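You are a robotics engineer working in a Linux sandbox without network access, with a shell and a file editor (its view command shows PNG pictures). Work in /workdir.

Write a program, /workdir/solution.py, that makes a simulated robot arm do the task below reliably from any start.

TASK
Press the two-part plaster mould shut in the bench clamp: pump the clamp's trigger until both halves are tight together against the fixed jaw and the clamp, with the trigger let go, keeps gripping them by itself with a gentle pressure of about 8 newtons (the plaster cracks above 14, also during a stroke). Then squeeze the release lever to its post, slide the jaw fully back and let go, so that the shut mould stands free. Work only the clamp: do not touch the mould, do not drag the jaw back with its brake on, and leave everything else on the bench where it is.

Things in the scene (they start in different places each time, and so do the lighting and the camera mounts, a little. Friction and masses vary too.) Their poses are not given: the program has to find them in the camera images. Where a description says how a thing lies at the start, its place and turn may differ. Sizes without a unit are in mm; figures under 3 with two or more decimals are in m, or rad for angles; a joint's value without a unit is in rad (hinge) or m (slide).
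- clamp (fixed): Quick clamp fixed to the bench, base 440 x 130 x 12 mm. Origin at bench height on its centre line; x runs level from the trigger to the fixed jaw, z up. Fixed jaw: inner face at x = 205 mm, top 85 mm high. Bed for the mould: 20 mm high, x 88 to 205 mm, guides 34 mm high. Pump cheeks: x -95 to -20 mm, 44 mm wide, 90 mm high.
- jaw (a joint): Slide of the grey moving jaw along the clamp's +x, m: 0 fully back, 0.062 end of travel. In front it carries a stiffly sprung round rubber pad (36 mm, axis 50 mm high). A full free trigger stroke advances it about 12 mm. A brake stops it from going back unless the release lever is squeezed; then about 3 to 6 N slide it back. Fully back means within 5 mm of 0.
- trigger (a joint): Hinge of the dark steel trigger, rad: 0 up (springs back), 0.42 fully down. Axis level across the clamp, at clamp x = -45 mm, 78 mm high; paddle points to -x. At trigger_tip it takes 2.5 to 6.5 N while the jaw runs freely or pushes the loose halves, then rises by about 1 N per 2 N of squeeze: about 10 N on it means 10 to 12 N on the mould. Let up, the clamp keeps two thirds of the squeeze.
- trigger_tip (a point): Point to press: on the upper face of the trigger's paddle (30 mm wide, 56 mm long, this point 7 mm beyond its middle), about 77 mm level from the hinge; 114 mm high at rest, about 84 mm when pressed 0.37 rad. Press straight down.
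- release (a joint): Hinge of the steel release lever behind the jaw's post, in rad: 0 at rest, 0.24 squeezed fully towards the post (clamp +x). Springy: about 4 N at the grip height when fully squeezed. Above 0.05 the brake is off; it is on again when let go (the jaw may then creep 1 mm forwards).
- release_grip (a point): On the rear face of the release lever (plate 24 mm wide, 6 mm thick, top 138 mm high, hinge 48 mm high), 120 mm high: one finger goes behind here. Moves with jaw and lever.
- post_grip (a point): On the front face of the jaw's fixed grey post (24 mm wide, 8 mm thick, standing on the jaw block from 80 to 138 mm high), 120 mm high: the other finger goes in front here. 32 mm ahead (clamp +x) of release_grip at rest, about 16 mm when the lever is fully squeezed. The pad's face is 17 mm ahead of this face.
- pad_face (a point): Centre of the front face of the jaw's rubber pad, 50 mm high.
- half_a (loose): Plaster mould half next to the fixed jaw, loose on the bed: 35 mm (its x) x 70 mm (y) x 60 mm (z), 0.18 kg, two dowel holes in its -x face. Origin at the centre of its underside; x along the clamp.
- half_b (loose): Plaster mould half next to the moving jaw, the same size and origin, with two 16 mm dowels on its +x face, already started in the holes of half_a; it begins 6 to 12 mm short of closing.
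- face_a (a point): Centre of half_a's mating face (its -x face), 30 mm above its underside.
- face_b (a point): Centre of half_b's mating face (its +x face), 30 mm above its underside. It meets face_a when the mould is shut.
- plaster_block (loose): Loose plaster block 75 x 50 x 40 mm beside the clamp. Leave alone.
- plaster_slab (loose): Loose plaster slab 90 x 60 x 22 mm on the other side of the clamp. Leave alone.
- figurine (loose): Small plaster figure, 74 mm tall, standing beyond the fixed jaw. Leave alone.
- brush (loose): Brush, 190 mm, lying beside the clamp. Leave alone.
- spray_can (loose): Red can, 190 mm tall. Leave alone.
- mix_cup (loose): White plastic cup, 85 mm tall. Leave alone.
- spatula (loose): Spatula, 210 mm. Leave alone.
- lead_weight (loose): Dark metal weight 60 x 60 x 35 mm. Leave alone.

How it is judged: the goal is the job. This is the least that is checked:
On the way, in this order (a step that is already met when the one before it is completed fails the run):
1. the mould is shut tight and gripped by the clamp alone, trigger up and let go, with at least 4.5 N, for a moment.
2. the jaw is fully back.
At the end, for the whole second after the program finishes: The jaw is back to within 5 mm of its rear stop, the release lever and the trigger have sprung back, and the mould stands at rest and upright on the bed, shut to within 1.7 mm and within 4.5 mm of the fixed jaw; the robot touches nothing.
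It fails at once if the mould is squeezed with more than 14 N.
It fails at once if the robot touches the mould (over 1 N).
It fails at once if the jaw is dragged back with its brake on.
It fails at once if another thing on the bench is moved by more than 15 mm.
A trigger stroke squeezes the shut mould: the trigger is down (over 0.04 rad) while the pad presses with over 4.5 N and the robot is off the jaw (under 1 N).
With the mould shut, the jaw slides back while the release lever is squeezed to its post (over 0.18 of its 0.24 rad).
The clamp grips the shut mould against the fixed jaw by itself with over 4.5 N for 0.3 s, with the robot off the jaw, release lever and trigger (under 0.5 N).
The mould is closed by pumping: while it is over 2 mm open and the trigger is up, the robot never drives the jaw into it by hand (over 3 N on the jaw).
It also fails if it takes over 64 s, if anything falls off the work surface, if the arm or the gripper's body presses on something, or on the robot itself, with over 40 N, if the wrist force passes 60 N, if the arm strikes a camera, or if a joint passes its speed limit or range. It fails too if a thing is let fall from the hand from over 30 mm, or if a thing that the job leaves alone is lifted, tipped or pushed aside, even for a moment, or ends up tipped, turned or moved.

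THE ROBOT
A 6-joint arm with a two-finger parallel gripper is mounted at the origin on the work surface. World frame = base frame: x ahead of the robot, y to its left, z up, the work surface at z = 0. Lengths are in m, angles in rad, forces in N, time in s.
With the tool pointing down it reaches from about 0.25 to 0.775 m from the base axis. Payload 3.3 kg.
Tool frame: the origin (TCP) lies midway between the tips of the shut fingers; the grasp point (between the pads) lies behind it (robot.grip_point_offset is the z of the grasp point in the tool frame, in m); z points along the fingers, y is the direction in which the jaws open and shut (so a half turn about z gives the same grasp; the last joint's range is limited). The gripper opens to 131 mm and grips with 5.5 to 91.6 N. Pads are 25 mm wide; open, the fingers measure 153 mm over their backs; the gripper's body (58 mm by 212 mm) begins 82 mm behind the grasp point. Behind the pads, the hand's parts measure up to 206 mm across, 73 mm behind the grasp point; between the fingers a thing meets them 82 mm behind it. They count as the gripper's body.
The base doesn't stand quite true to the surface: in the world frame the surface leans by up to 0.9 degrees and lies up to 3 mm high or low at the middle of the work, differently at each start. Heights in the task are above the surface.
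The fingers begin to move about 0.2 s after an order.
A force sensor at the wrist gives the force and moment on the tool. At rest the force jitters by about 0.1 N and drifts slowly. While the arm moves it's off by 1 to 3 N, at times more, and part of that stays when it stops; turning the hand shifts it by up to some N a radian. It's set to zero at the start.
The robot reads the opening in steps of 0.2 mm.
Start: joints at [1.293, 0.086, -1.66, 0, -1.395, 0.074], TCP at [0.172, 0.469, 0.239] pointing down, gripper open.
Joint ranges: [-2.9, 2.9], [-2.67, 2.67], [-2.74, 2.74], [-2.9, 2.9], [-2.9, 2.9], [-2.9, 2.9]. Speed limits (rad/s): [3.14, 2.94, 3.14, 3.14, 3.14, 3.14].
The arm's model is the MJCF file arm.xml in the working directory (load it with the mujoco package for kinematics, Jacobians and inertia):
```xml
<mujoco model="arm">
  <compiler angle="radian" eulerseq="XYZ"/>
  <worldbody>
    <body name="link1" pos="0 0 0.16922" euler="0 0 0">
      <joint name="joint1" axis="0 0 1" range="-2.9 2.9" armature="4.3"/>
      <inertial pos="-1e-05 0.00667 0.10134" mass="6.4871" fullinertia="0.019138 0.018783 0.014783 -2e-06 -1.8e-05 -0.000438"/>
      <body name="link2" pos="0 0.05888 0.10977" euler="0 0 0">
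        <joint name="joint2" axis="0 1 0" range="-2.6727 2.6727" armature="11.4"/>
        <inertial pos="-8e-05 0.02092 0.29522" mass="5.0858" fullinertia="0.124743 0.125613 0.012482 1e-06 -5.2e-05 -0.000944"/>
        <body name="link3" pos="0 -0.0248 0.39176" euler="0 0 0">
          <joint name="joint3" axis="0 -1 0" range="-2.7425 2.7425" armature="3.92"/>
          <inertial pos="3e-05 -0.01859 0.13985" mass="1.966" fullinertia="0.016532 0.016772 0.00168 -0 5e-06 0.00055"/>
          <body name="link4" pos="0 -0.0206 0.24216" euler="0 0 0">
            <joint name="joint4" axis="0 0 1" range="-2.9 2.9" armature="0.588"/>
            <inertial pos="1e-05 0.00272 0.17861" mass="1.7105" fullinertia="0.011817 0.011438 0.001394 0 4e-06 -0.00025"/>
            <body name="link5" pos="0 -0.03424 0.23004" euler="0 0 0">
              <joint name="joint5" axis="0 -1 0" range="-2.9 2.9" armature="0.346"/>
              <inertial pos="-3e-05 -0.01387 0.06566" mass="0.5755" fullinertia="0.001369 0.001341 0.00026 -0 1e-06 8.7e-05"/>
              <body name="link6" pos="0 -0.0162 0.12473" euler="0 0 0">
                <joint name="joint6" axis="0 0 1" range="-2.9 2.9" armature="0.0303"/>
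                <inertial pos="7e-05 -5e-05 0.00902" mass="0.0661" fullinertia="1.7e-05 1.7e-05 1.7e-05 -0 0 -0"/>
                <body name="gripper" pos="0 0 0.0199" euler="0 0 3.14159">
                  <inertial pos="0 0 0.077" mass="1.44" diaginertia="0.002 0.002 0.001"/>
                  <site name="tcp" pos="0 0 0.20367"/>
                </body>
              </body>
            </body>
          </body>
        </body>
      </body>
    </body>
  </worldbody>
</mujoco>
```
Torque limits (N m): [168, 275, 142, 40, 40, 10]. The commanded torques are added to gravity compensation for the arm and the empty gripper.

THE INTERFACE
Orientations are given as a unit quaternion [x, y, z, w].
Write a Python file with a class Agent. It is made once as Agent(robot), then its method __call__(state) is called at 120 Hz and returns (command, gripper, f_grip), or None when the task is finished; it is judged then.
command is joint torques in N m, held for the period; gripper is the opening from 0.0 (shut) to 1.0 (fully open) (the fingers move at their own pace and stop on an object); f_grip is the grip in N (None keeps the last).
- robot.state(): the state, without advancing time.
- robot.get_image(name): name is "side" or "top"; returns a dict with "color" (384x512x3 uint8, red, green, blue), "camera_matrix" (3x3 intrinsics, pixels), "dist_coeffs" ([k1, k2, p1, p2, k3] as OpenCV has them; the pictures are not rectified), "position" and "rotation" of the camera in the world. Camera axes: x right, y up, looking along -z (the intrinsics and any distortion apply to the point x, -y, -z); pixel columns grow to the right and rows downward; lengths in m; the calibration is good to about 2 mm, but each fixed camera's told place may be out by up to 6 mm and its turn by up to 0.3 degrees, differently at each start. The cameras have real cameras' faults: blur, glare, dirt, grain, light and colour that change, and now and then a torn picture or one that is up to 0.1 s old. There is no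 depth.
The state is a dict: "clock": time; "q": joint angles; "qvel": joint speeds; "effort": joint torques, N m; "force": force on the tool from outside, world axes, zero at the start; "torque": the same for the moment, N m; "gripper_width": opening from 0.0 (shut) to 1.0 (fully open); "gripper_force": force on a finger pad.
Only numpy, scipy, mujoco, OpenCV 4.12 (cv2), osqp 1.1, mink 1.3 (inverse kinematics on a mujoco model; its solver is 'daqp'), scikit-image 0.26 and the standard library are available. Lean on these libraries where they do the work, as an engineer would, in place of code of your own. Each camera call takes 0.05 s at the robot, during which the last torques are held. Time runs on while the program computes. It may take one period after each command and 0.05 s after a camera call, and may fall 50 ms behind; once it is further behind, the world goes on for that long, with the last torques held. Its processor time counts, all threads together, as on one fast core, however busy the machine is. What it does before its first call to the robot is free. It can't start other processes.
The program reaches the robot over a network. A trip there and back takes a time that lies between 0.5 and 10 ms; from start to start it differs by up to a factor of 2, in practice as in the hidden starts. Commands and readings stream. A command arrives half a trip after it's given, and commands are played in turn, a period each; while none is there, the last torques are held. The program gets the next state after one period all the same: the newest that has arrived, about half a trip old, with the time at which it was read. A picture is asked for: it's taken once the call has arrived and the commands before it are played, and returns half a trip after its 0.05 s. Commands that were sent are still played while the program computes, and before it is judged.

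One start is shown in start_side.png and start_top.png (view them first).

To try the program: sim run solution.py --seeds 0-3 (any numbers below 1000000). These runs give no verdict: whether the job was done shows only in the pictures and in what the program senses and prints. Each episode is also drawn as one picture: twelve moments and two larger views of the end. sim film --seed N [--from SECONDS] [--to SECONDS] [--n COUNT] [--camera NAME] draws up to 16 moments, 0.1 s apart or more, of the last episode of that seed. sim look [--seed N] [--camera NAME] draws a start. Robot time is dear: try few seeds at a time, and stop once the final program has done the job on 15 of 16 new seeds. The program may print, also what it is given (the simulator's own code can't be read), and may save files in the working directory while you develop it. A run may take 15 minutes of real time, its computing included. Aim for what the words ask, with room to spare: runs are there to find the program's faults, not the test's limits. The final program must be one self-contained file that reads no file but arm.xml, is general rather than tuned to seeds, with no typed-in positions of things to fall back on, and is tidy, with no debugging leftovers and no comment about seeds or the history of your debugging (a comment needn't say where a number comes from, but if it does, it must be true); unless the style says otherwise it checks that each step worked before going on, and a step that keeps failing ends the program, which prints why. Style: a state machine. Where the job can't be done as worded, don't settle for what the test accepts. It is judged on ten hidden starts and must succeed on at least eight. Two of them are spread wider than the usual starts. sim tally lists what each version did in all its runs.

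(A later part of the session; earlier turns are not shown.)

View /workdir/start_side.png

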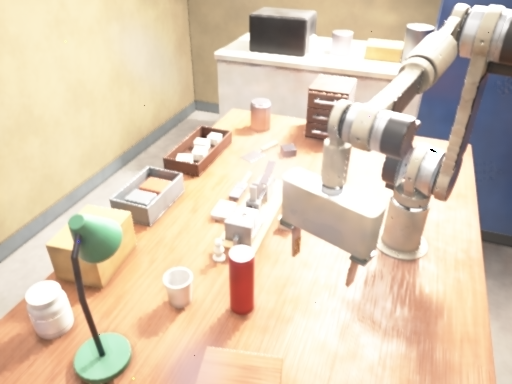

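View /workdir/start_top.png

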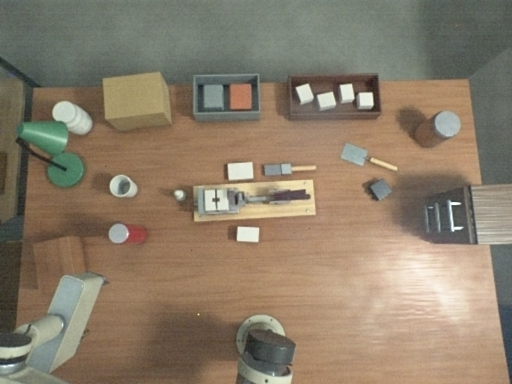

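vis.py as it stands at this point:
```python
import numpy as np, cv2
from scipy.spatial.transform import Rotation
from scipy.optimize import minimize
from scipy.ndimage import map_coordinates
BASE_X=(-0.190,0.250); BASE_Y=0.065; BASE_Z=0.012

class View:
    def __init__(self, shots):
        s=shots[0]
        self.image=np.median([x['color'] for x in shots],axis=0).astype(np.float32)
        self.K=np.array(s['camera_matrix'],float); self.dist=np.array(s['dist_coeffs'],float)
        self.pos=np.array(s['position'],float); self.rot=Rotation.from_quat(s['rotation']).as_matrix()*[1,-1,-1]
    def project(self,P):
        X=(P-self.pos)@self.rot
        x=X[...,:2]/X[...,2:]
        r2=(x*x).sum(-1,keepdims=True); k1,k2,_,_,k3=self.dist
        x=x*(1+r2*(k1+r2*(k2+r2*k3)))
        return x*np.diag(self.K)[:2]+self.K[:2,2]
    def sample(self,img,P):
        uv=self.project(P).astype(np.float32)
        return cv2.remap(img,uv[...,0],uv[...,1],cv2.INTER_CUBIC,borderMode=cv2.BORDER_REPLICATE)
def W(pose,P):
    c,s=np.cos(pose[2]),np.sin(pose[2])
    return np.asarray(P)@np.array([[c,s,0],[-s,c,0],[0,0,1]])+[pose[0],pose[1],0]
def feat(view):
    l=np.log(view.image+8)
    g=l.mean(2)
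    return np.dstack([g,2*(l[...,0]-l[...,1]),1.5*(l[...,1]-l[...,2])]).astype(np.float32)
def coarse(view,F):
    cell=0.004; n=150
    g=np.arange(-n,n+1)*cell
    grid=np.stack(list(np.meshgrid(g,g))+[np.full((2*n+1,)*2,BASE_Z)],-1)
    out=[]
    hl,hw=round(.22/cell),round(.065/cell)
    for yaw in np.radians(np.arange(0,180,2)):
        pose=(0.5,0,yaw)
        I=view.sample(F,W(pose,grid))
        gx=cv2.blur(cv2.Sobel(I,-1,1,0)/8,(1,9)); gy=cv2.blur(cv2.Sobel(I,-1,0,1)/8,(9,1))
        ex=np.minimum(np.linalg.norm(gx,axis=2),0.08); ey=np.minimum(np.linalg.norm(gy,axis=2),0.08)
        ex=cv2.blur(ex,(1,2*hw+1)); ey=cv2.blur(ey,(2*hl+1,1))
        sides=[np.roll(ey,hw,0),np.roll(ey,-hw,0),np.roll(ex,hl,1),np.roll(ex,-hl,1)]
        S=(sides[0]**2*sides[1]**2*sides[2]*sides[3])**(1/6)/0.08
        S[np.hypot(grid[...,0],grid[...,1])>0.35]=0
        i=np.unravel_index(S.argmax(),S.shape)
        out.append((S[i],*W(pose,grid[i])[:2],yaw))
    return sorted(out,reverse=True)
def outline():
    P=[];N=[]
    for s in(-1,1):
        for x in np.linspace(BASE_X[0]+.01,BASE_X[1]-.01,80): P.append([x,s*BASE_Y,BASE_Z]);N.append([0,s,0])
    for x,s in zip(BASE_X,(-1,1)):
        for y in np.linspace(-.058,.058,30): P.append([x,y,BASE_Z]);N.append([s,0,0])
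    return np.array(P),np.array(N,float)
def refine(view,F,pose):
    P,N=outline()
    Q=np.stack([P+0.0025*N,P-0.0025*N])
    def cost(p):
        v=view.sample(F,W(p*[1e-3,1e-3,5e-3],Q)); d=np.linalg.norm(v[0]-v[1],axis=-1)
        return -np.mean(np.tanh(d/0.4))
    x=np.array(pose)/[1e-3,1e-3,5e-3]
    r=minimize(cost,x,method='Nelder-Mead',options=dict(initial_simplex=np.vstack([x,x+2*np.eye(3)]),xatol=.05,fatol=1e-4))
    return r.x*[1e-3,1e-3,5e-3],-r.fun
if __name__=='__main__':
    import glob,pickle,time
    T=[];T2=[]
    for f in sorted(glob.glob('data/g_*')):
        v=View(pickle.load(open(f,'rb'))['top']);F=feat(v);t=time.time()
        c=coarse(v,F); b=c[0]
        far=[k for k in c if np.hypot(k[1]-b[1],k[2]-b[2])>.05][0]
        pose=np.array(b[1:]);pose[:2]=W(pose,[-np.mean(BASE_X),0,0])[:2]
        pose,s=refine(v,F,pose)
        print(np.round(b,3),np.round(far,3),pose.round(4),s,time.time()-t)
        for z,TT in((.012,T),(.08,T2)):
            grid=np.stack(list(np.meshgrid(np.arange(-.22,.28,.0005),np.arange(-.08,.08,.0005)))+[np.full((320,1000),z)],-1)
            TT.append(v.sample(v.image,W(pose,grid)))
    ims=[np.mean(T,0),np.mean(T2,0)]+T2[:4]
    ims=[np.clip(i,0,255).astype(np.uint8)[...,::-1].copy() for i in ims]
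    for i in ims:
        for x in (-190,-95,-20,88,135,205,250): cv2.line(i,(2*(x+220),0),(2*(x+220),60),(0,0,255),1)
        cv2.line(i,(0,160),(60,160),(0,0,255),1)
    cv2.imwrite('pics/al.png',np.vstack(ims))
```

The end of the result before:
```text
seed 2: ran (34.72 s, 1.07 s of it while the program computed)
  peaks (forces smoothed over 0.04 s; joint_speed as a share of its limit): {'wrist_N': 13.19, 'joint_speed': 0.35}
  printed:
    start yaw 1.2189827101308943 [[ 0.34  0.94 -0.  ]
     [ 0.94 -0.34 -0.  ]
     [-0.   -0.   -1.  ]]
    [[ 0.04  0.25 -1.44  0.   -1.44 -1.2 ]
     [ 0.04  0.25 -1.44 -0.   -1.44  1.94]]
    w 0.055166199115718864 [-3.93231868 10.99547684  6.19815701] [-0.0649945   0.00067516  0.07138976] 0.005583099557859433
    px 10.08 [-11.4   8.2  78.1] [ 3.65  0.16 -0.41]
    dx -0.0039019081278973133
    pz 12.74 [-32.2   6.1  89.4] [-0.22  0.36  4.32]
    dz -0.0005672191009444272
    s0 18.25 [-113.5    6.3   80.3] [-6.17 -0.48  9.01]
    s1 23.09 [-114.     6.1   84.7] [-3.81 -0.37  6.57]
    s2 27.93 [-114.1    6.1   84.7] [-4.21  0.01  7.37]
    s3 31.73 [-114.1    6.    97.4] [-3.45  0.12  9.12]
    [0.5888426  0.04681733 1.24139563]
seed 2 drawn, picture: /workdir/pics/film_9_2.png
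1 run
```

```bash
cd /workdir; cat > pl.py <<'E'
import cv2,numpy as np,pickle,glob,os
C=[(0,0,220),(0,150,0),(220,0,0),(0,150,200),(200,0,200),(150,150,0),(0,0,0),(120,120,120)]*3
def panel(curves,title,w=1500,h=300,yl=None):
    im=np.full((h,w,3),255,np.uint8)
    X=np.concatenate([c[0] for c in curves]);Y=np.concatenate([c[1] for c in curves])
    x0,x1=X.min(),X.max();y0,y1=yl or (Y.min(),Y.max()+1e-9)
    f=lambda x,y:np.stack([50+(x-x0)/(x1-x0)*(w-60),h-20-(y-y0)/(y1-y0)*(h-35)],-1).astype(np.int32)
    def ticks(a,b,n):
        s=10**np.floor(np.log10((b-a)/n)); s*= [k for k in (1,2,5,10) if (b-a)/(s*k)<=n][0]
        return np.arange(np.ceil(a/s),np.floor(b/s)+1)*s
    for x in ticks(x0,x1,w//60):
        p=f(np.array([x,x]),np.array([y0,y1]));cv2.polylines(im,[p],0,(225,)*3);cv2.putText(im,'%g'%round(x,6),(p[0,0]-10,h-5),0,.4,(0,0,0))
    for y in ticks(y0,y1,h//25):
        p=f(np.array([x0,x1]),np.array([y,y]));cv2.polylines(im,[p],0,(225,)*3);cv2.putText(im,'%g'%round(y,6),(2,p[0,1]+4),0,.4,(0,0,0))
    for c,k in zip(curves,C): cv2.polylines(im,[f(np.asarray(c[0]),np.asarray(c[1]))],0,k,1,cv2.LINE_AA)
    cv2.putText(im,title,(60,12),0,.5,(0,0,0));return im
def load(f):
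    pose,L=pickle.load(open(f,'rb'));return pose,{k:np.array([l[k] for l in L]) for k in L[0]}
def cols(t,A): return [(t,a) for a in A.T]
E
cat > a1.py <<'E'
from pl import *
pose,D=load(sorted(glob.glob('data/e_*'),key=os.path.getmtime)[-1]);t=D['clock']
m=t>4.5
cv2.imwrite('pics/p.png',np.vstack([panel(cols(t,D['F']),'F'),panel(cols(t[m],(D['p']-D['ref'])[m]*1e3),'err'),panel(cols(t,D['tau']),'tau'),panel([(t,D['gripper_width']*131),(t,D['g']*131),(t,D['gripper_force'])],'grip'),
panel([(D['p'][D['tag']==k,2]*1e3,(D['F']-D['bias'])[D['tag']==k,i]) for i in (2,0) for k in ['s0','s1','s2','s3','up1','up3']],'Fz vs z',h=500)]))
E
python a1.py
```

View /workdir/pics/p.png

View /workdir/pics/film_9_2.png

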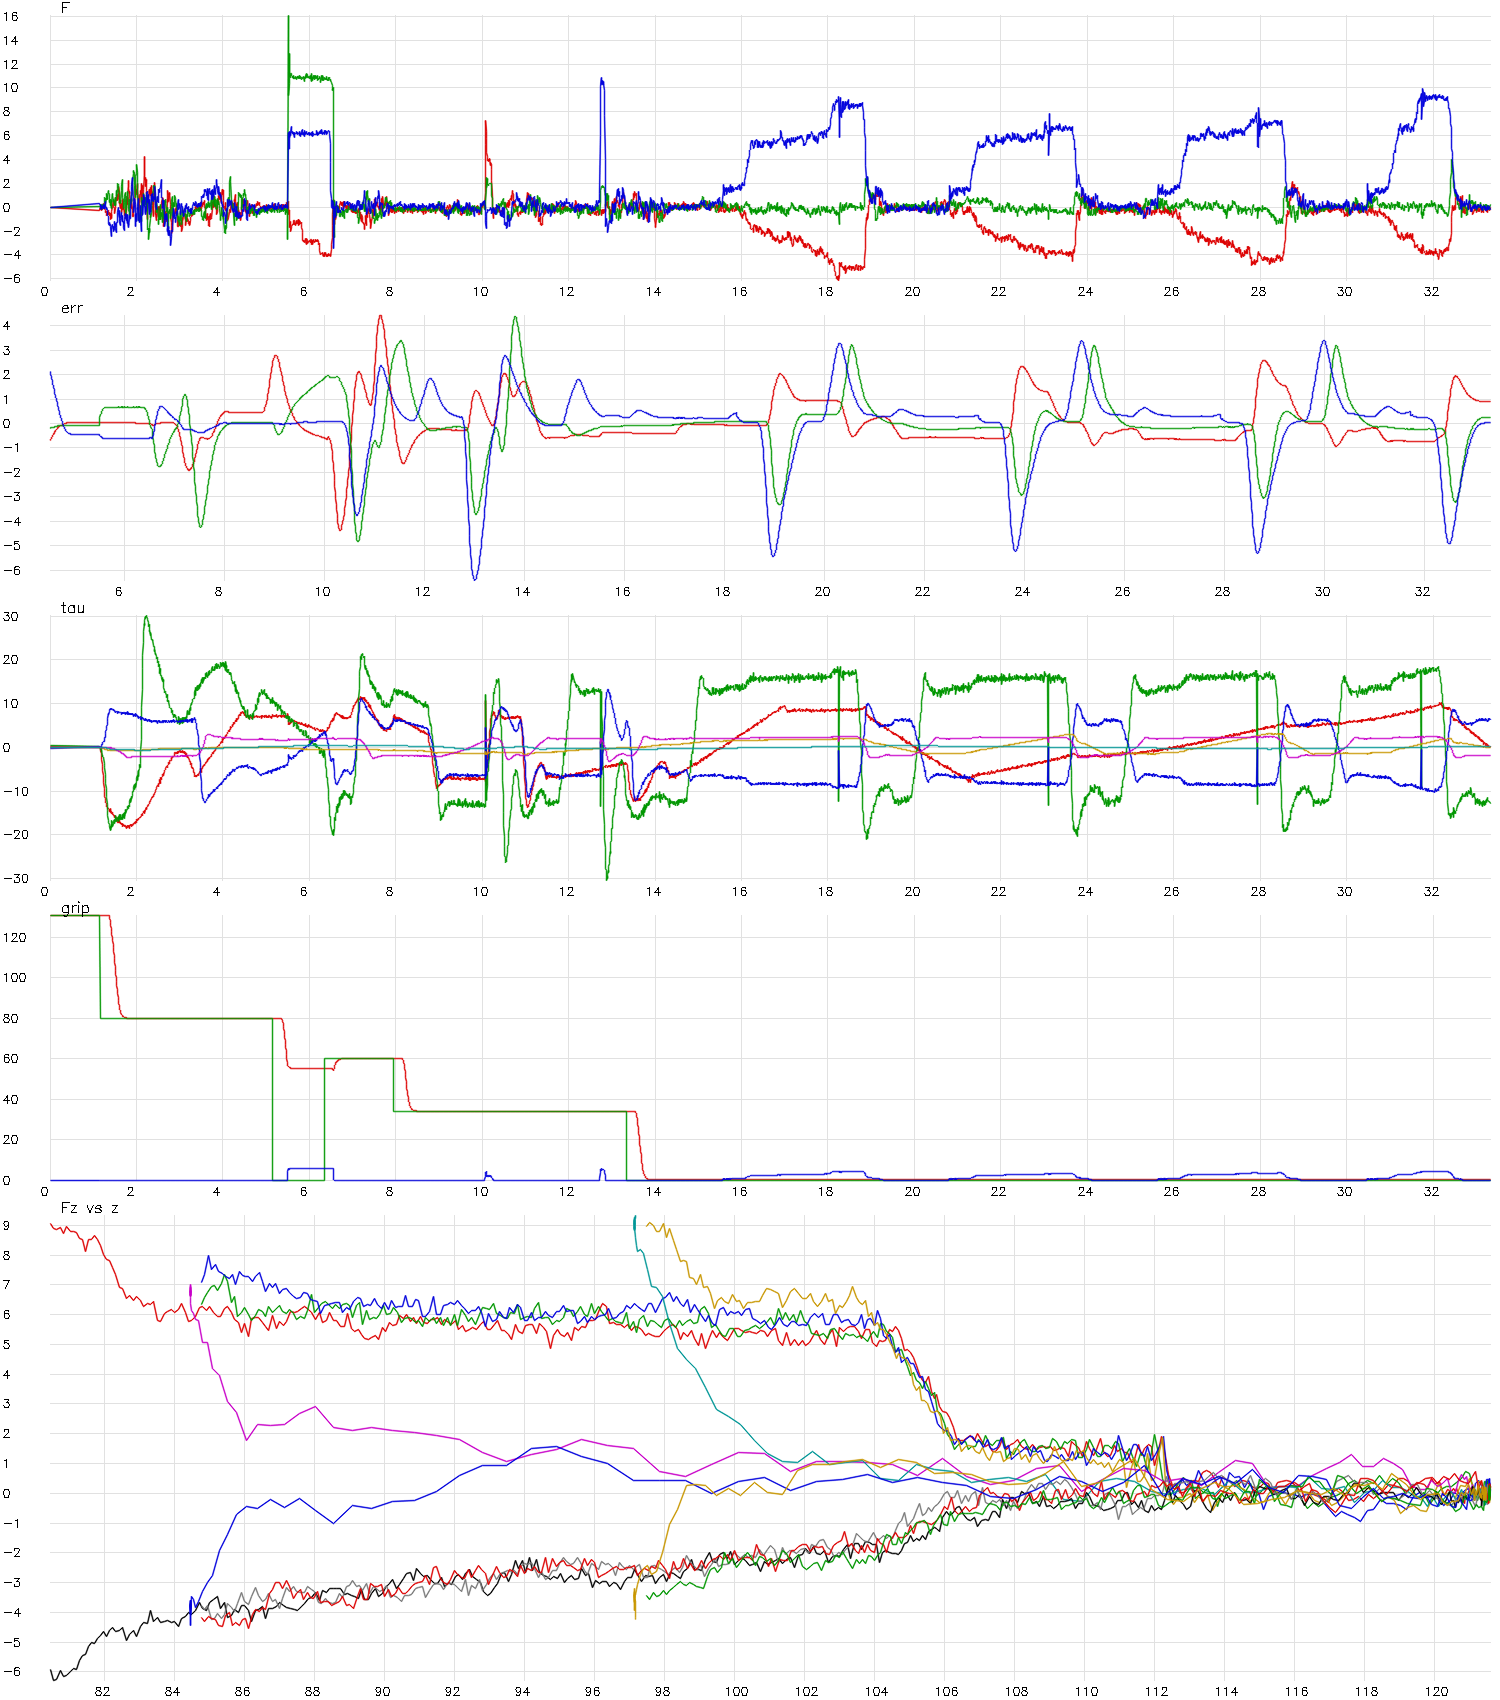

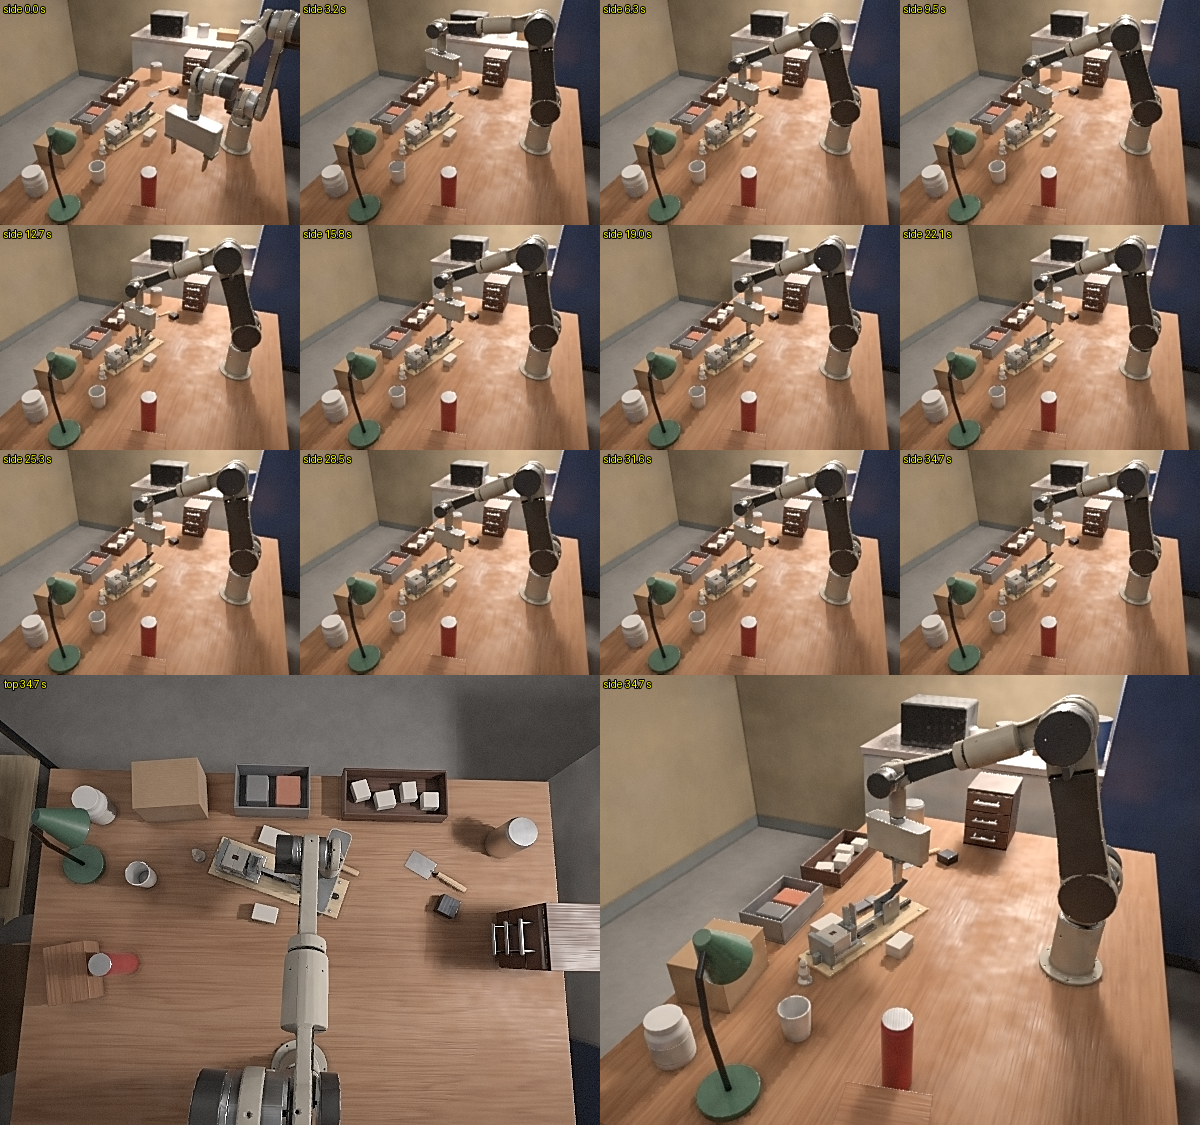

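```bash
cd /workdir; cat > a2.py <<'E'
from pl import *
pose,D=load(sorted(glob.glob('data/e_*'),key=os.path.getmtime)[-1]);t=D['clock']
F=D['F']-D['bias'];z=D['p'][:,2]*1e3+.6
Fe=F[:,2]+F[:,0]*(z-78)/75
ks=['s0','s1','s2','s3']
P=[panel([(z[D['tag']==k],A[D['tag']==k]) for k in ks],n,h=400) for n,A in (('Feff',Fe),('pad',D['gripper_force']),('|F|/2',np.linalg.norm(F,axis=1)/2))]
import mujoco
m=mujoco.MjModel.from_xml_path('arm.xml');m.opt.gravity[:]=0;d=mujoco.MjData(m)
from scipy.signal import savgol_filter
a=savgol_filter(D['qvel'],11,2,deriv=1,delta=1/120,axis=0);r=[]
for i in range(len(t)):
    d.qpos[:]=D['q'][i];d.qvel[:]=D['qvel'][i];d.qacc[:]=a[i];mujoco.mj_inverse(m,d);r.append(D['tau'][i-2]-d.qfrc_inverse)
r=np.array(r)
for j in range(6):
    v=D['qvel'][:,j];k=(abs(v)>.01)&(np.linalg.norm(F,axis=1)<2.5)
    if k.sum()>10:
      A=np.c_[np.sign(v[k]),v[k],np.ones(k.sum())];c=np.linalg.lstsq(A,r[k,j],rcond=None)[0];print(j,k.sum(),c.round(2),np.std(A@c-r[k,j]).round(2))
P.append(np.hstack([panel([(np.clip(D['qvel'][:,j],-.1,.1),r[:,j])],str(j),w=500) for j in (0,1,2)]))
cv2.imwrite('pics/p.png',np.vstack(P))
print(np.unique(np.diff(t).round(4),return_counts=True)); print(D['gripper_force'][D['tag']=='hold1'][:20])
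E
python a2.py
```

View /workdir/pics/p.png

```text
0 687 [7.04 5.75 0.01] 0.3
1 1685 [12.98 11.33  0.09] 0.61
2 1658 [ 6.41  4.47 -0.07] 0.29
3 109 [ 1.03 16.91 -0.11] 0.07
4 1426 [1.95 0.85 0.02] 0.09
5 553 [0.35 0.25 0.  ] 0.0
(array([0.0083, 0.0084, 1.15  ]), array([2573, 1287,    1]))
[3.08112471 2.91375262 2.68699464 2.91426141 3.01691545 2.99810768
 2.90915117 2.93672915 3.00441519 3.05436255 3.03856391 3.02934421
 3.03743498 3.07522492 3.08239465 3.07053839 3.07210238 3.08720673
 3.08717114 3.09101979]
```

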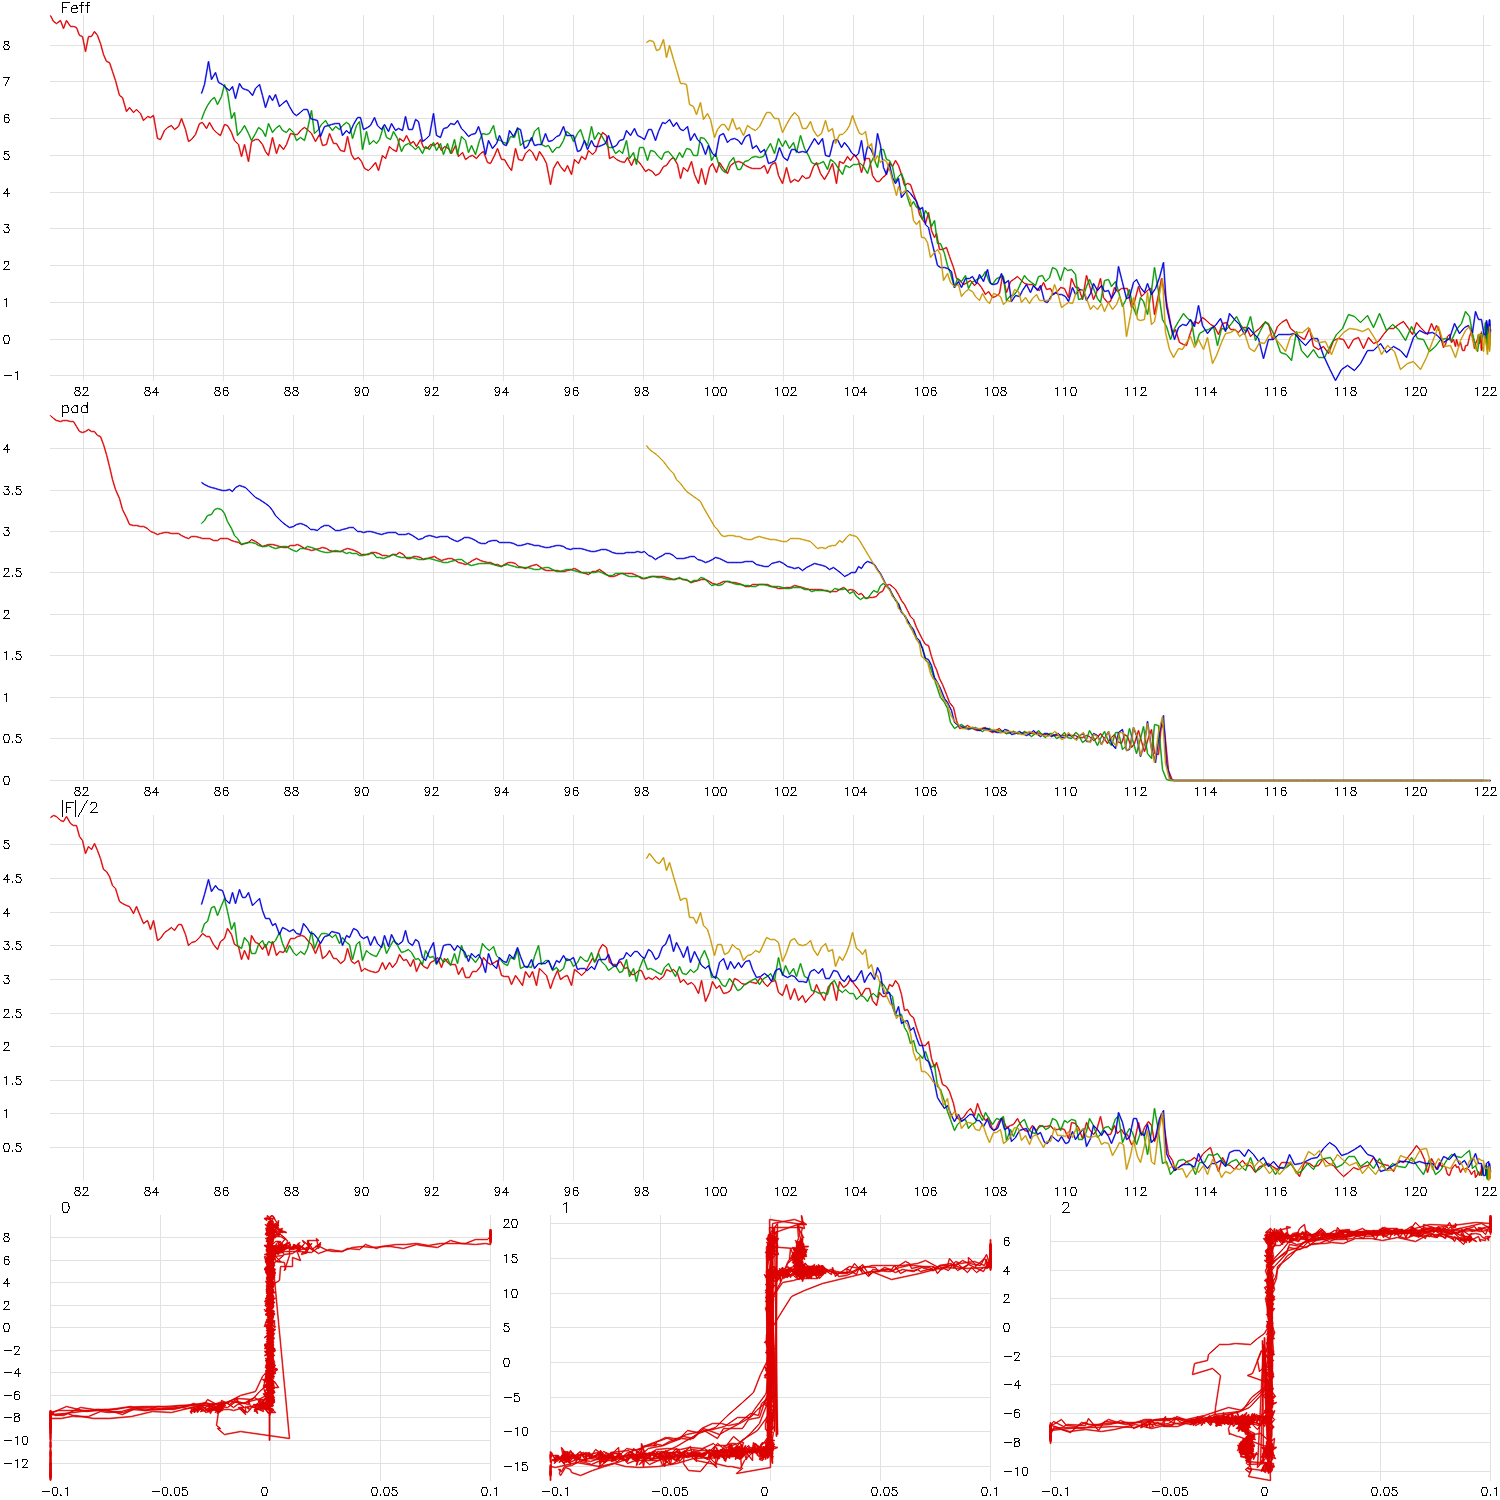

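```bash
cd /workdir; cat > solution.py <<'E'
"""Press a two-part plaster mould shut in a quick clamp, then release it.

The top camera gives the clamp's pose, which is then refined by touching the pump cheeks.
The trigger is pumped until its moment exceeds that of a free stroke by the wanted squeeze.
Last, the release lever is pinched against its post and the jaw is slid to its rear stop.

Units are m, rad, N and s. Positions are in the clamp's frame unless named otherwise.
"""
from collections import deque
from enum import Enum

import cv2
import mujoco
import numpy as np
from scipy.optimize import minimize
from scipy.spatial.transform import Rotation

DT = 1 / 120
TIME_LIMIT = 62.0
MAX_WRIST_FORCE = 40.0
MAX_TRIES = 3

# Gripper
FULL_OPENING = 0.131
FINGER_HALF_WIDTH = 0.0125
TIP_HALF_WIDTH = 0.0105
LIGHT_GRIP = 5.5
FIRM_GRIP = 16.0
TOUCH_FORCE = 0.5

# Clamp
BASE_X = (-0.190, 0.250)
BASE_HALF_WIDTH = 0.065
BASE_TOP = 0.012
CHEEK_FRONT = -0.020
CHEEK_WIDTH = 0.044
CHEEK_TOP = 0.090
HINGE_X, HINGE_Z = -0.045, 0.078
TRIGGER_ARM = 0.077
TRIGGER_UP_Z = 0.114
STROKE_END_Z = 0.086        # any lower and the paddle meets the fingertips' other edge
JAW_PER_RAD = TRIGGER_ARM / 2   # 1 N at the trigger's tip gives 2 N of squeeze
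SHUT_POST_X = 0.205 - 2 * 0.035 - 0.017     # the post's front face with the mould shut
LEVER_SPAN = 0.032
PINCHED_SPAN = 0.016
PINCH_Z = 0.116
JAW_TRAVEL = 0.062
CLEAR_Z = 0.160             # fingertips above the whole clamp
TRANSIT_Z = 0.260           # fingertips above everything loose on the bench

# Squeeze
PEAK_SQUEEZE = 11.7         # two thirds of this stay when the trigger is let up
MAX_STROKES = 9


class StepFailed(Exception):
    """A step did not have the effect that it should have had."""


def yaw_matrix(yaw):
    return Rotation.from_euler("z", yaw).as_matrix()


def to_world(pose, points):
    """World coordinates of points given in the level frame pose = (x, y, yaw)."""
    return np.asarray(points) @ yaw_matrix(pose[2]).T + [pose[0], pose[1], 0.0]


def ease(duration):
    """Minimum-jerk progress from 0 to 1, one value per control period."""
    u = np.linspace(0, 1, max(round(duration / DT), 1) + 1)[1:]
    return u**3 * (10 - 15 * u + 6 * u**2)


class ClampFinder:
    """Finds the clamp in pictures from the top camera by the outline of its base."""

    EDGE_CAP = 0.08         # an edge stronger than this counts no more
    MIN_OUTLINE = 0.7
    MIN_FIT = 0.35
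    MIN_CONTRAST = 0.12

    def __init__(self, shots):
        shot = shots[0]
        self.matrix = np.asarray(shot["camera_matrix"], float)
        self.distortion = np.asarray(shot["dist_coeffs"], float)
        self.position = np.asarray(shot["position"], float)
        self.axes = Rotation.from_quat(shot["rotation"]).as_matrix() * [1, -1, -1]
        # Log brightness and log colour ratios depend little on the lighting.
        log = np.log(np.median([s["color"] for s in shots], axis=0) + 8)
        red, green, blue = np.moveaxis(log, 2, 0)
        self.features = np.dstack(
            [log.mean(axis=2), 2 * (red - green), 1.5 * (green - blue)]).astype(np.float32)

    def find(self):
        """The clamp's pose (x, y, yaw) in the world."""
        candidates = []
        for outline, centre, yaw in self.rectangles():
            for heading in (yaw, yaw + np.pi):
                origin = to_world((*centre, heading), [-np.mean(BASE_X), 0, 0])
                pose = np.array([origin[0], origin[1], heading])
                contrast = self.contrast(pose)
                if outline > self.MIN_OUTLINE and contrast > self.MIN_CONTRAST:
                    candidates.append((outline + 0.2 * min(contrast, 0.5), pose))
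        if not candidates:
            raise StepFailed("no clamp in the top picture")
        pose, fit = self.refine(max(candidates, key=lambda c: c[0])[1])
        if fit < self.MIN_FIT:
            raise StepFailed(f"the outline of the clamp's base fits badly ({fit:.2f})")
        return pose

    def pixels(self, points):
        seen = (points - self.position) @ self.axes
        xy = seen[..., :2] / seen[..., 2:]
        r2 = np.sum(xy**2, axis=-1, keepdims=True)
        k1, k2, p1, p2, k3 = self.distortion
        xy = (xy * (1 + r2 * (k1 + r2 * (k2 + r2 * k3)) + 2 * (xy @ [p2, p1])[..., None])
              + r2 * [p2, p1])
        return (xy * np.diag(self.matrix)[:2] + self.matrix[:2, 2]).astype(np.float32)

    def sample(self, points):
        """Features at a 2-D array of world points."""
        return cv2.remap(self.features, self.pixels(points), None, cv2.INTER_CUBIC,
                         borderMode=cv2.BORDER_REPLICATE)

    @staticmethod
    def patch(xs, ys, z):
        return np.stack(np.broadcast_arrays(xs[None, :], ys[:, None], z), axis=-1)

    def rectangles(self):
        """For each yaw, the best base-sized rectangle in reach: (score, centre, yaw)."""
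        cell, half = 0.004, 165
        ticks = np.arange(-half, half + 1) * cell
        grid = self.patch(ticks, ticks, BASE_TOP)
        ahead = np.array([0.5, 0.0, 0.0])
        plan = self.sample(grid + ahead)
        too_far = np.hypot(grid[..., 0], grid[..., 1]) > 0.42
        length, width = round(np.ptp(BASE_X) / 2 / cell), round(BASE_HALF_WIDTH / cell)

        def edges(image, dx, dy, smooth, span):
            gradient = cv2.blur(cv2.Sobel(image, -1, dx, dy, scale=1 / 8), smooth)
            strength = np.sqrt(cv2.transform(gradient**2, np.ones((1, 3))))
            return np.maximum(cv2.blur(np.minimum(strength / self.EDGE_CAP, 1), span), 0)

        for degrees in range(0, 180, 2):
            turned = cv2.warpAffine(plan, cv2.getRotationMatrix2D((half, half), degrees, 1),
                                    plan.shape[:2], borderMode=cv2.BORDER_REPLICATE)
            sides = edges(turned, 0, 1, (9, 1), (2 * length + 1, 1))
            ends = edges(turned, 1, 0, (1, 9), (1, 2 * width + 1))
            score = ((np.roll(sides, width, 0) * np.roll(sides, -width, 0))**2
                     * np.roll(ends, length, 1) * np.roll(ends, -length, 1))
            score[too_far] = 0
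            best = np.unravel_index(score.argmax(), score.shape)
            yaw = np.radians(degrees)
            centre = to_world((*ahead[:2], yaw), grid[best])[:2]
            if 0.25 < np.hypot(*centre) < 0.8:
                yield score[best]**(1 / 6), centre, yaw

    def contrast(self, pose):
        """How much brighter the mould's place is than the trigger's."""
        def brightness(x0, x1, half_width, z):
            points = self.patch(np.linspace(x0, x1, 15), np.linspace(-1, 1, 9) * half_width, z)
            return np.median(self.sample(to_world(pose, points))[..., 0])
        return brightness(0.135, 0.195, 0.028, 0.080) - brightness(-0.130, -0.070, 0.008, 0.105)

    def refine(self, pose):
        """Moves the pose to where the picture changes most across the base's outline."""
        along = np.linspace(BASE_X[0] + 0.01, BASE_X[1] - 0.01, 80)
        across = np.linspace(-0.9, 0.9, 30) * BASE_HALF_WIDTH

        def outline(margin):
            sides = self.patch(along, np.array([-1, 1]) * (BASE_HALF_WIDTH + margin), BASE_TOP)
            ends = self.patch(np.add(BASE_X, [-margin, margin]), across, BASE_TOP)
            return np.vstack([sides.reshape(-1, 3), ends.reshape(-1, 3)])

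        rims = np.stack([outline(0.0025), outline(-0.0025)])
        unit = np.array([0.001, 0.001, 0.005])

        def cost(step):
            outside, inside = self.sample(to_world(pose + step * unit, rims))
            return -np.mean(np.tanh(np.linalg.norm(outside - inside, axis=-1) / 0.4))

        simplex = np.vstack([np.zeros(3), 2 * np.eye(3)])
        result = minimize(cost, np.zeros(3), method="Nelder-Mead",
                          options={"initial_simplex": simplex, "xatol": 0.05, "fatol": 1e-4})
        return pose + result.x * unit, -result.fun


class Arm:
    """Kinematics, and a computed-torque joint servo that learns the joints' dry friction."""

    TORQUE_LIMITS = np.array([168.0, 275.0, 142.0, 40.0, 40.0, 10.0])
    KP, KD, KI = 450.0, 32.0, 1200.0
    LAG = 1.5 * DT          # from a command to the reading that shows it
    VISCOUS_SHARE = 0.035   # of the torque limit, per rad/s
    DRY_SHARE = 0.042       # of the torque limit, as a first guess

    def __init__(self):
        self.model = mujoco.MjModel.from_xml_path("arm.xml")
        self.model.opt.gravity[:] = 0   # the robot compensates for gravity itself
        self.model.opt.disableflags |= mujoco.mjtDisableBit.mjDSBL_CONSTRAINT
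        self.data = mujoco.MjData(self.model)
        self.friction = self.DRY_SHARE * self.TORQUE_LIMITS
        self.target = None
        self.speed = np.zeros(6)
        self.integral = np.zeros(6)

    def forward(self, q):
        """The TCP's position, rotation matrix and Jacobian in the world."""
        self.data.qpos[:] = q
        mujoco.mj_kinematics(self.model, self.data)
        mujoco.mj_comPos(self.model, self.data)
        jacobian = np.zeros((6, 6))
        site = self.data.site("tcp")
        mujoco.mj_jacSite(self.model, self.data, jacobian[:3], jacobian[3:], site.id)
        return site.xpos.copy(), site.xmat.reshape(3, 3).copy(), jacobian

    def inverse(self, position, rotation, q):
        """The joint angles near q that give this TCP pose in the world."""
        for _ in range(40):
            p, r, jacobian = self.forward(q)
            error = np.r_[position - p, Rotation.from_matrix(rotation @ r.T).as_rotvec()]
            if np.linalg.norm(error) < 1e-8:
                return q
            q = q + np.clip(np.linalg.lstsq(jacobian, error, rcond=1e-4)[0], -0.3, 0.3)
        raise StepFailed("a pose is out of the arm's reach")

    def torque(self, state, target):
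        speed = np.zeros(6) if self.target is None else (target - self.target) / DT
        acceleration = np.clip((speed - self.speed) / DT, -8, 8)
        self.target, self.speed = target, speed
        error = target - self.LAG * speed - state["q"]
        speed_error = speed - self.LAG * acceleration - state["qvel"]

        # A joint that is held by its friction must not wind the integral up.
        sliding = np.abs(state["qvel"]) > 0.004
        self.integral += DT * np.where(sliding | (np.abs(error) > 3e-4), error, -self.integral)
        feedback = self.KP * error + self.KD * speed_error + self.KI * self.integral

        inertia = np.zeros((6, 6))
        self.data.qpos[:], self.data.qvel[:] = state["q"], speed
        self.data.qacc[:] = acceleration + feedback
        mujoco.mj_inverse(self.model, self.data)
        mujoco.mj_fullM(self.model, inertia, self.data.qM)

        cruising = (np.abs(speed) > 0.05) & (speed * state["qvel"] > 0)
        self.friction += 3 * DT * cruising * np.sign(speed) * (inertia @ feedback)
        self.friction = np.clip(self.friction, 0.02 * self.TORQUE_LIMITS,
                                0.07 * self.TORQUE_LIMITS)
        drag = (0.95 * self.friction * np.tanh((speed + 5 * error) / 0.003)
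                + self.VISCOUS_SHARE * self.TORQUE_LIMITS * speed)
        return np.clip(self.data.qfrc_inverse + drag, -self.TORQUE_LIMITS, self.TORQUE_LIMITS)
E
cat > t_arm.py <<'E'
import numpy as np,mujoco,cv2
from solution import *
from pl import panel,cols
P=[]
for seed,delay in((0,1),(1,2),(2,3)):
    rng=np.random.default_rng(seed)
    m=mujoco.MjModel.from_xml_path('arm.xml');m.opt.gravity[:]=0;m.opt.timestep=DT/8;m.opt.integrator=3
    fr=np.array([7,13,6.4,1.9,1.95,.35])*rng.uniform(.7,1.3,6)
    m.dof_frictionloss[:]=fr;m.dof_damping[:]=[5.75,11.3,4.5,1,.85,.25];m.dof_solimp[:,:2]=.999;m.dof_solref[:,0]=.004
    d=mujoco.MjData(m);a=Arm();q0=np.array([1.293,.086,-1.66,0,-1.395,.074]);d.qpos[:]=q0
    R=yaw_matrix(1.3)@np.diag([1,-1,-1.]);p=np.array([.55,0,.25]);q=a.inverse(p,R,np.array([0,.2,-1.4,0,-1.4,-1.2]))
    Q=[q0+(q-q0)*u for u in ease(2)]
    for dp,T in(([0,0,-.17],1.3),([0,0,0],.4),([.02,.07,0],.8),([0,0,0],.3),([-.003,-.01,0],1),([0,0,.04],.5),([0,0,-.035],2),([0,0,-.003],1.5),([0,0,.038],.7),([0,0,0],1)):
        for u in ease(T): q=a.inverse(p+np.array(dp)*u,R,q);Q.append(q)
        p=p+dp
    buf=[np.zeros(6)]*(delay-1);E=[];TT=[]
    for k,q in enumerate(Q):
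        tau=a.torque(dict(q=d.qpos+rng.normal(0,5e-6,6),qvel=d.qvel+rng.normal(0,1e-3,6)),q);buf.append(tau);d.qfrc_applied[:]=buf.pop(0)
        E.append((a.forward(d.qpos)[0]-a.forward(Q[max(k-2,0)])[0])*1e3);TT.append(tau)
        mujoco.mj_step(m,d,8)
    t=np.arange(len(Q))*DT;print(fr.round(2),a.friction.round(2))
    P+=[panel(cols(t,np.array(E)),'err',yl=(-2,2),h=250),panel(cols(t,np.array(TT)),'tau',h=200)]
cv2.imwrite('pics/p.png',np.vstack(P))
E
python t_arm.py
cat > t_vis.py <<'E'
from solution import *
import glob,pickle,time
for f in sorted(glob.glob('data/g_*')):
    t=time.time();c=ClampFinder(pickle.load(open(f,'rb'))['top'][:3]);p=c.find();t=time.time()-t
    r=sorted(c.rectangles(),key=lambda r:-r[0]);far=[k for k in r if np.hypot(*(k[1]-r[0][1]))>.05][:1]
    print(p.round(4),round(t,2),round(r[0][0],2),[round(k[0],2) for k in far],round(c.contrast(p),2),round(c.refine(p)[1],2))
E
python t_vis.py
```

View /workdir/pics/p.png

```text
[ 0.5582 -0.0999  1.6377] 0.33 1.0 [np.float32(0.69)] 1.02 0.79
[0.5888 0.0469 1.2415] 0.32 1.0 [np.float32(0.75)] 0.92 0.85
[ 0.4445 -0.0485  1.1827] 0.32 0.99 [np.float32(0.57)] 0.77 0.77
[0.4324 0.1262 1.9287] 0.4 1.0 [np.float32(0.54)] 0.36 0.73
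[ 0.4961 -0.0393  1.2322] 0.31 1.0 [np.float32(0.7)] 1.09 0.85
[0.5153 0.1313 1.3938] 0.34 1.0 [np.float32(0.65)] 1.19 0.74
[0.584  0.082  1.4752] 0.31 0.98 [np.float32(0.77)] 1.32 0.75
[ 0.5454 -0.0699  1.3507] 0.31 1.0 [np.float32(0.7)] 1.0 0.87
Traceback (most recent call last):
  File "/workdir/t_arm.py", line 18, in <module>
    tau=a.torque(dict(q=d.qpos+rng.normal(0,5e-6,6),qvel=d.qvel+rng.normal(0,1e-3,6)),q);buf.append(tau);d.qfrc_applied[:]=buf.pop(0)
  File "/workdir/solution.py", line 244, in torque
    mujoco.mj_fullM(self.model, inertia, self.data.qM)
    ~~~~~~~~~~~~~~~^^^^^^^^^^^^^^^^^^^^^^^^^^^^^^^^^^^
TypeError: mj_fullM(): incompatible function arguments. The following argument types are supported:
    1. (m: mujoco._structs.MjModel, d: mujoco._structs.MjData, dst: typing.Annotated[numpy.typing.NDArray[numpy.float64], "[m, n]", "flags.writeable", "flags.c_contiguous"]) -> None

Invoked with: <mujoco._structs.MjModel object at 0x7fd8e85f7af0>, array([[0., 0., 0., 0., 0., 0.],
       [0., 0., 0., 0., 0., 0.],
       [0., 0., 0., 0., 0., 0.],
       [0., 0., 0., 0., 0., 0.],
       [0., 0., 0., 0., 0., 0.],
       [0., 0., 0., 0., 0., 0.]]), array([ 5.31531455e+00,  1.34007952e+01, -1.30526804e-01,  4.89181981e+00,
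       -7.60010142e-01,  1.70179599e-02,  6.70012461e-01, -4.99678999e-02,
        4.65123864e-02,  1.78485037e-01,  4.23754178e-01, -3.22711762e-03,
        1.07966540e-01,  3.47923917e-02,  1.35190934e-02,  3.13170005e-02,
       -3.95079904e-07,  1.78528271e-04, -6.32697053e-07, -5.20176358e-07,
       -1.01468647e-03])
```

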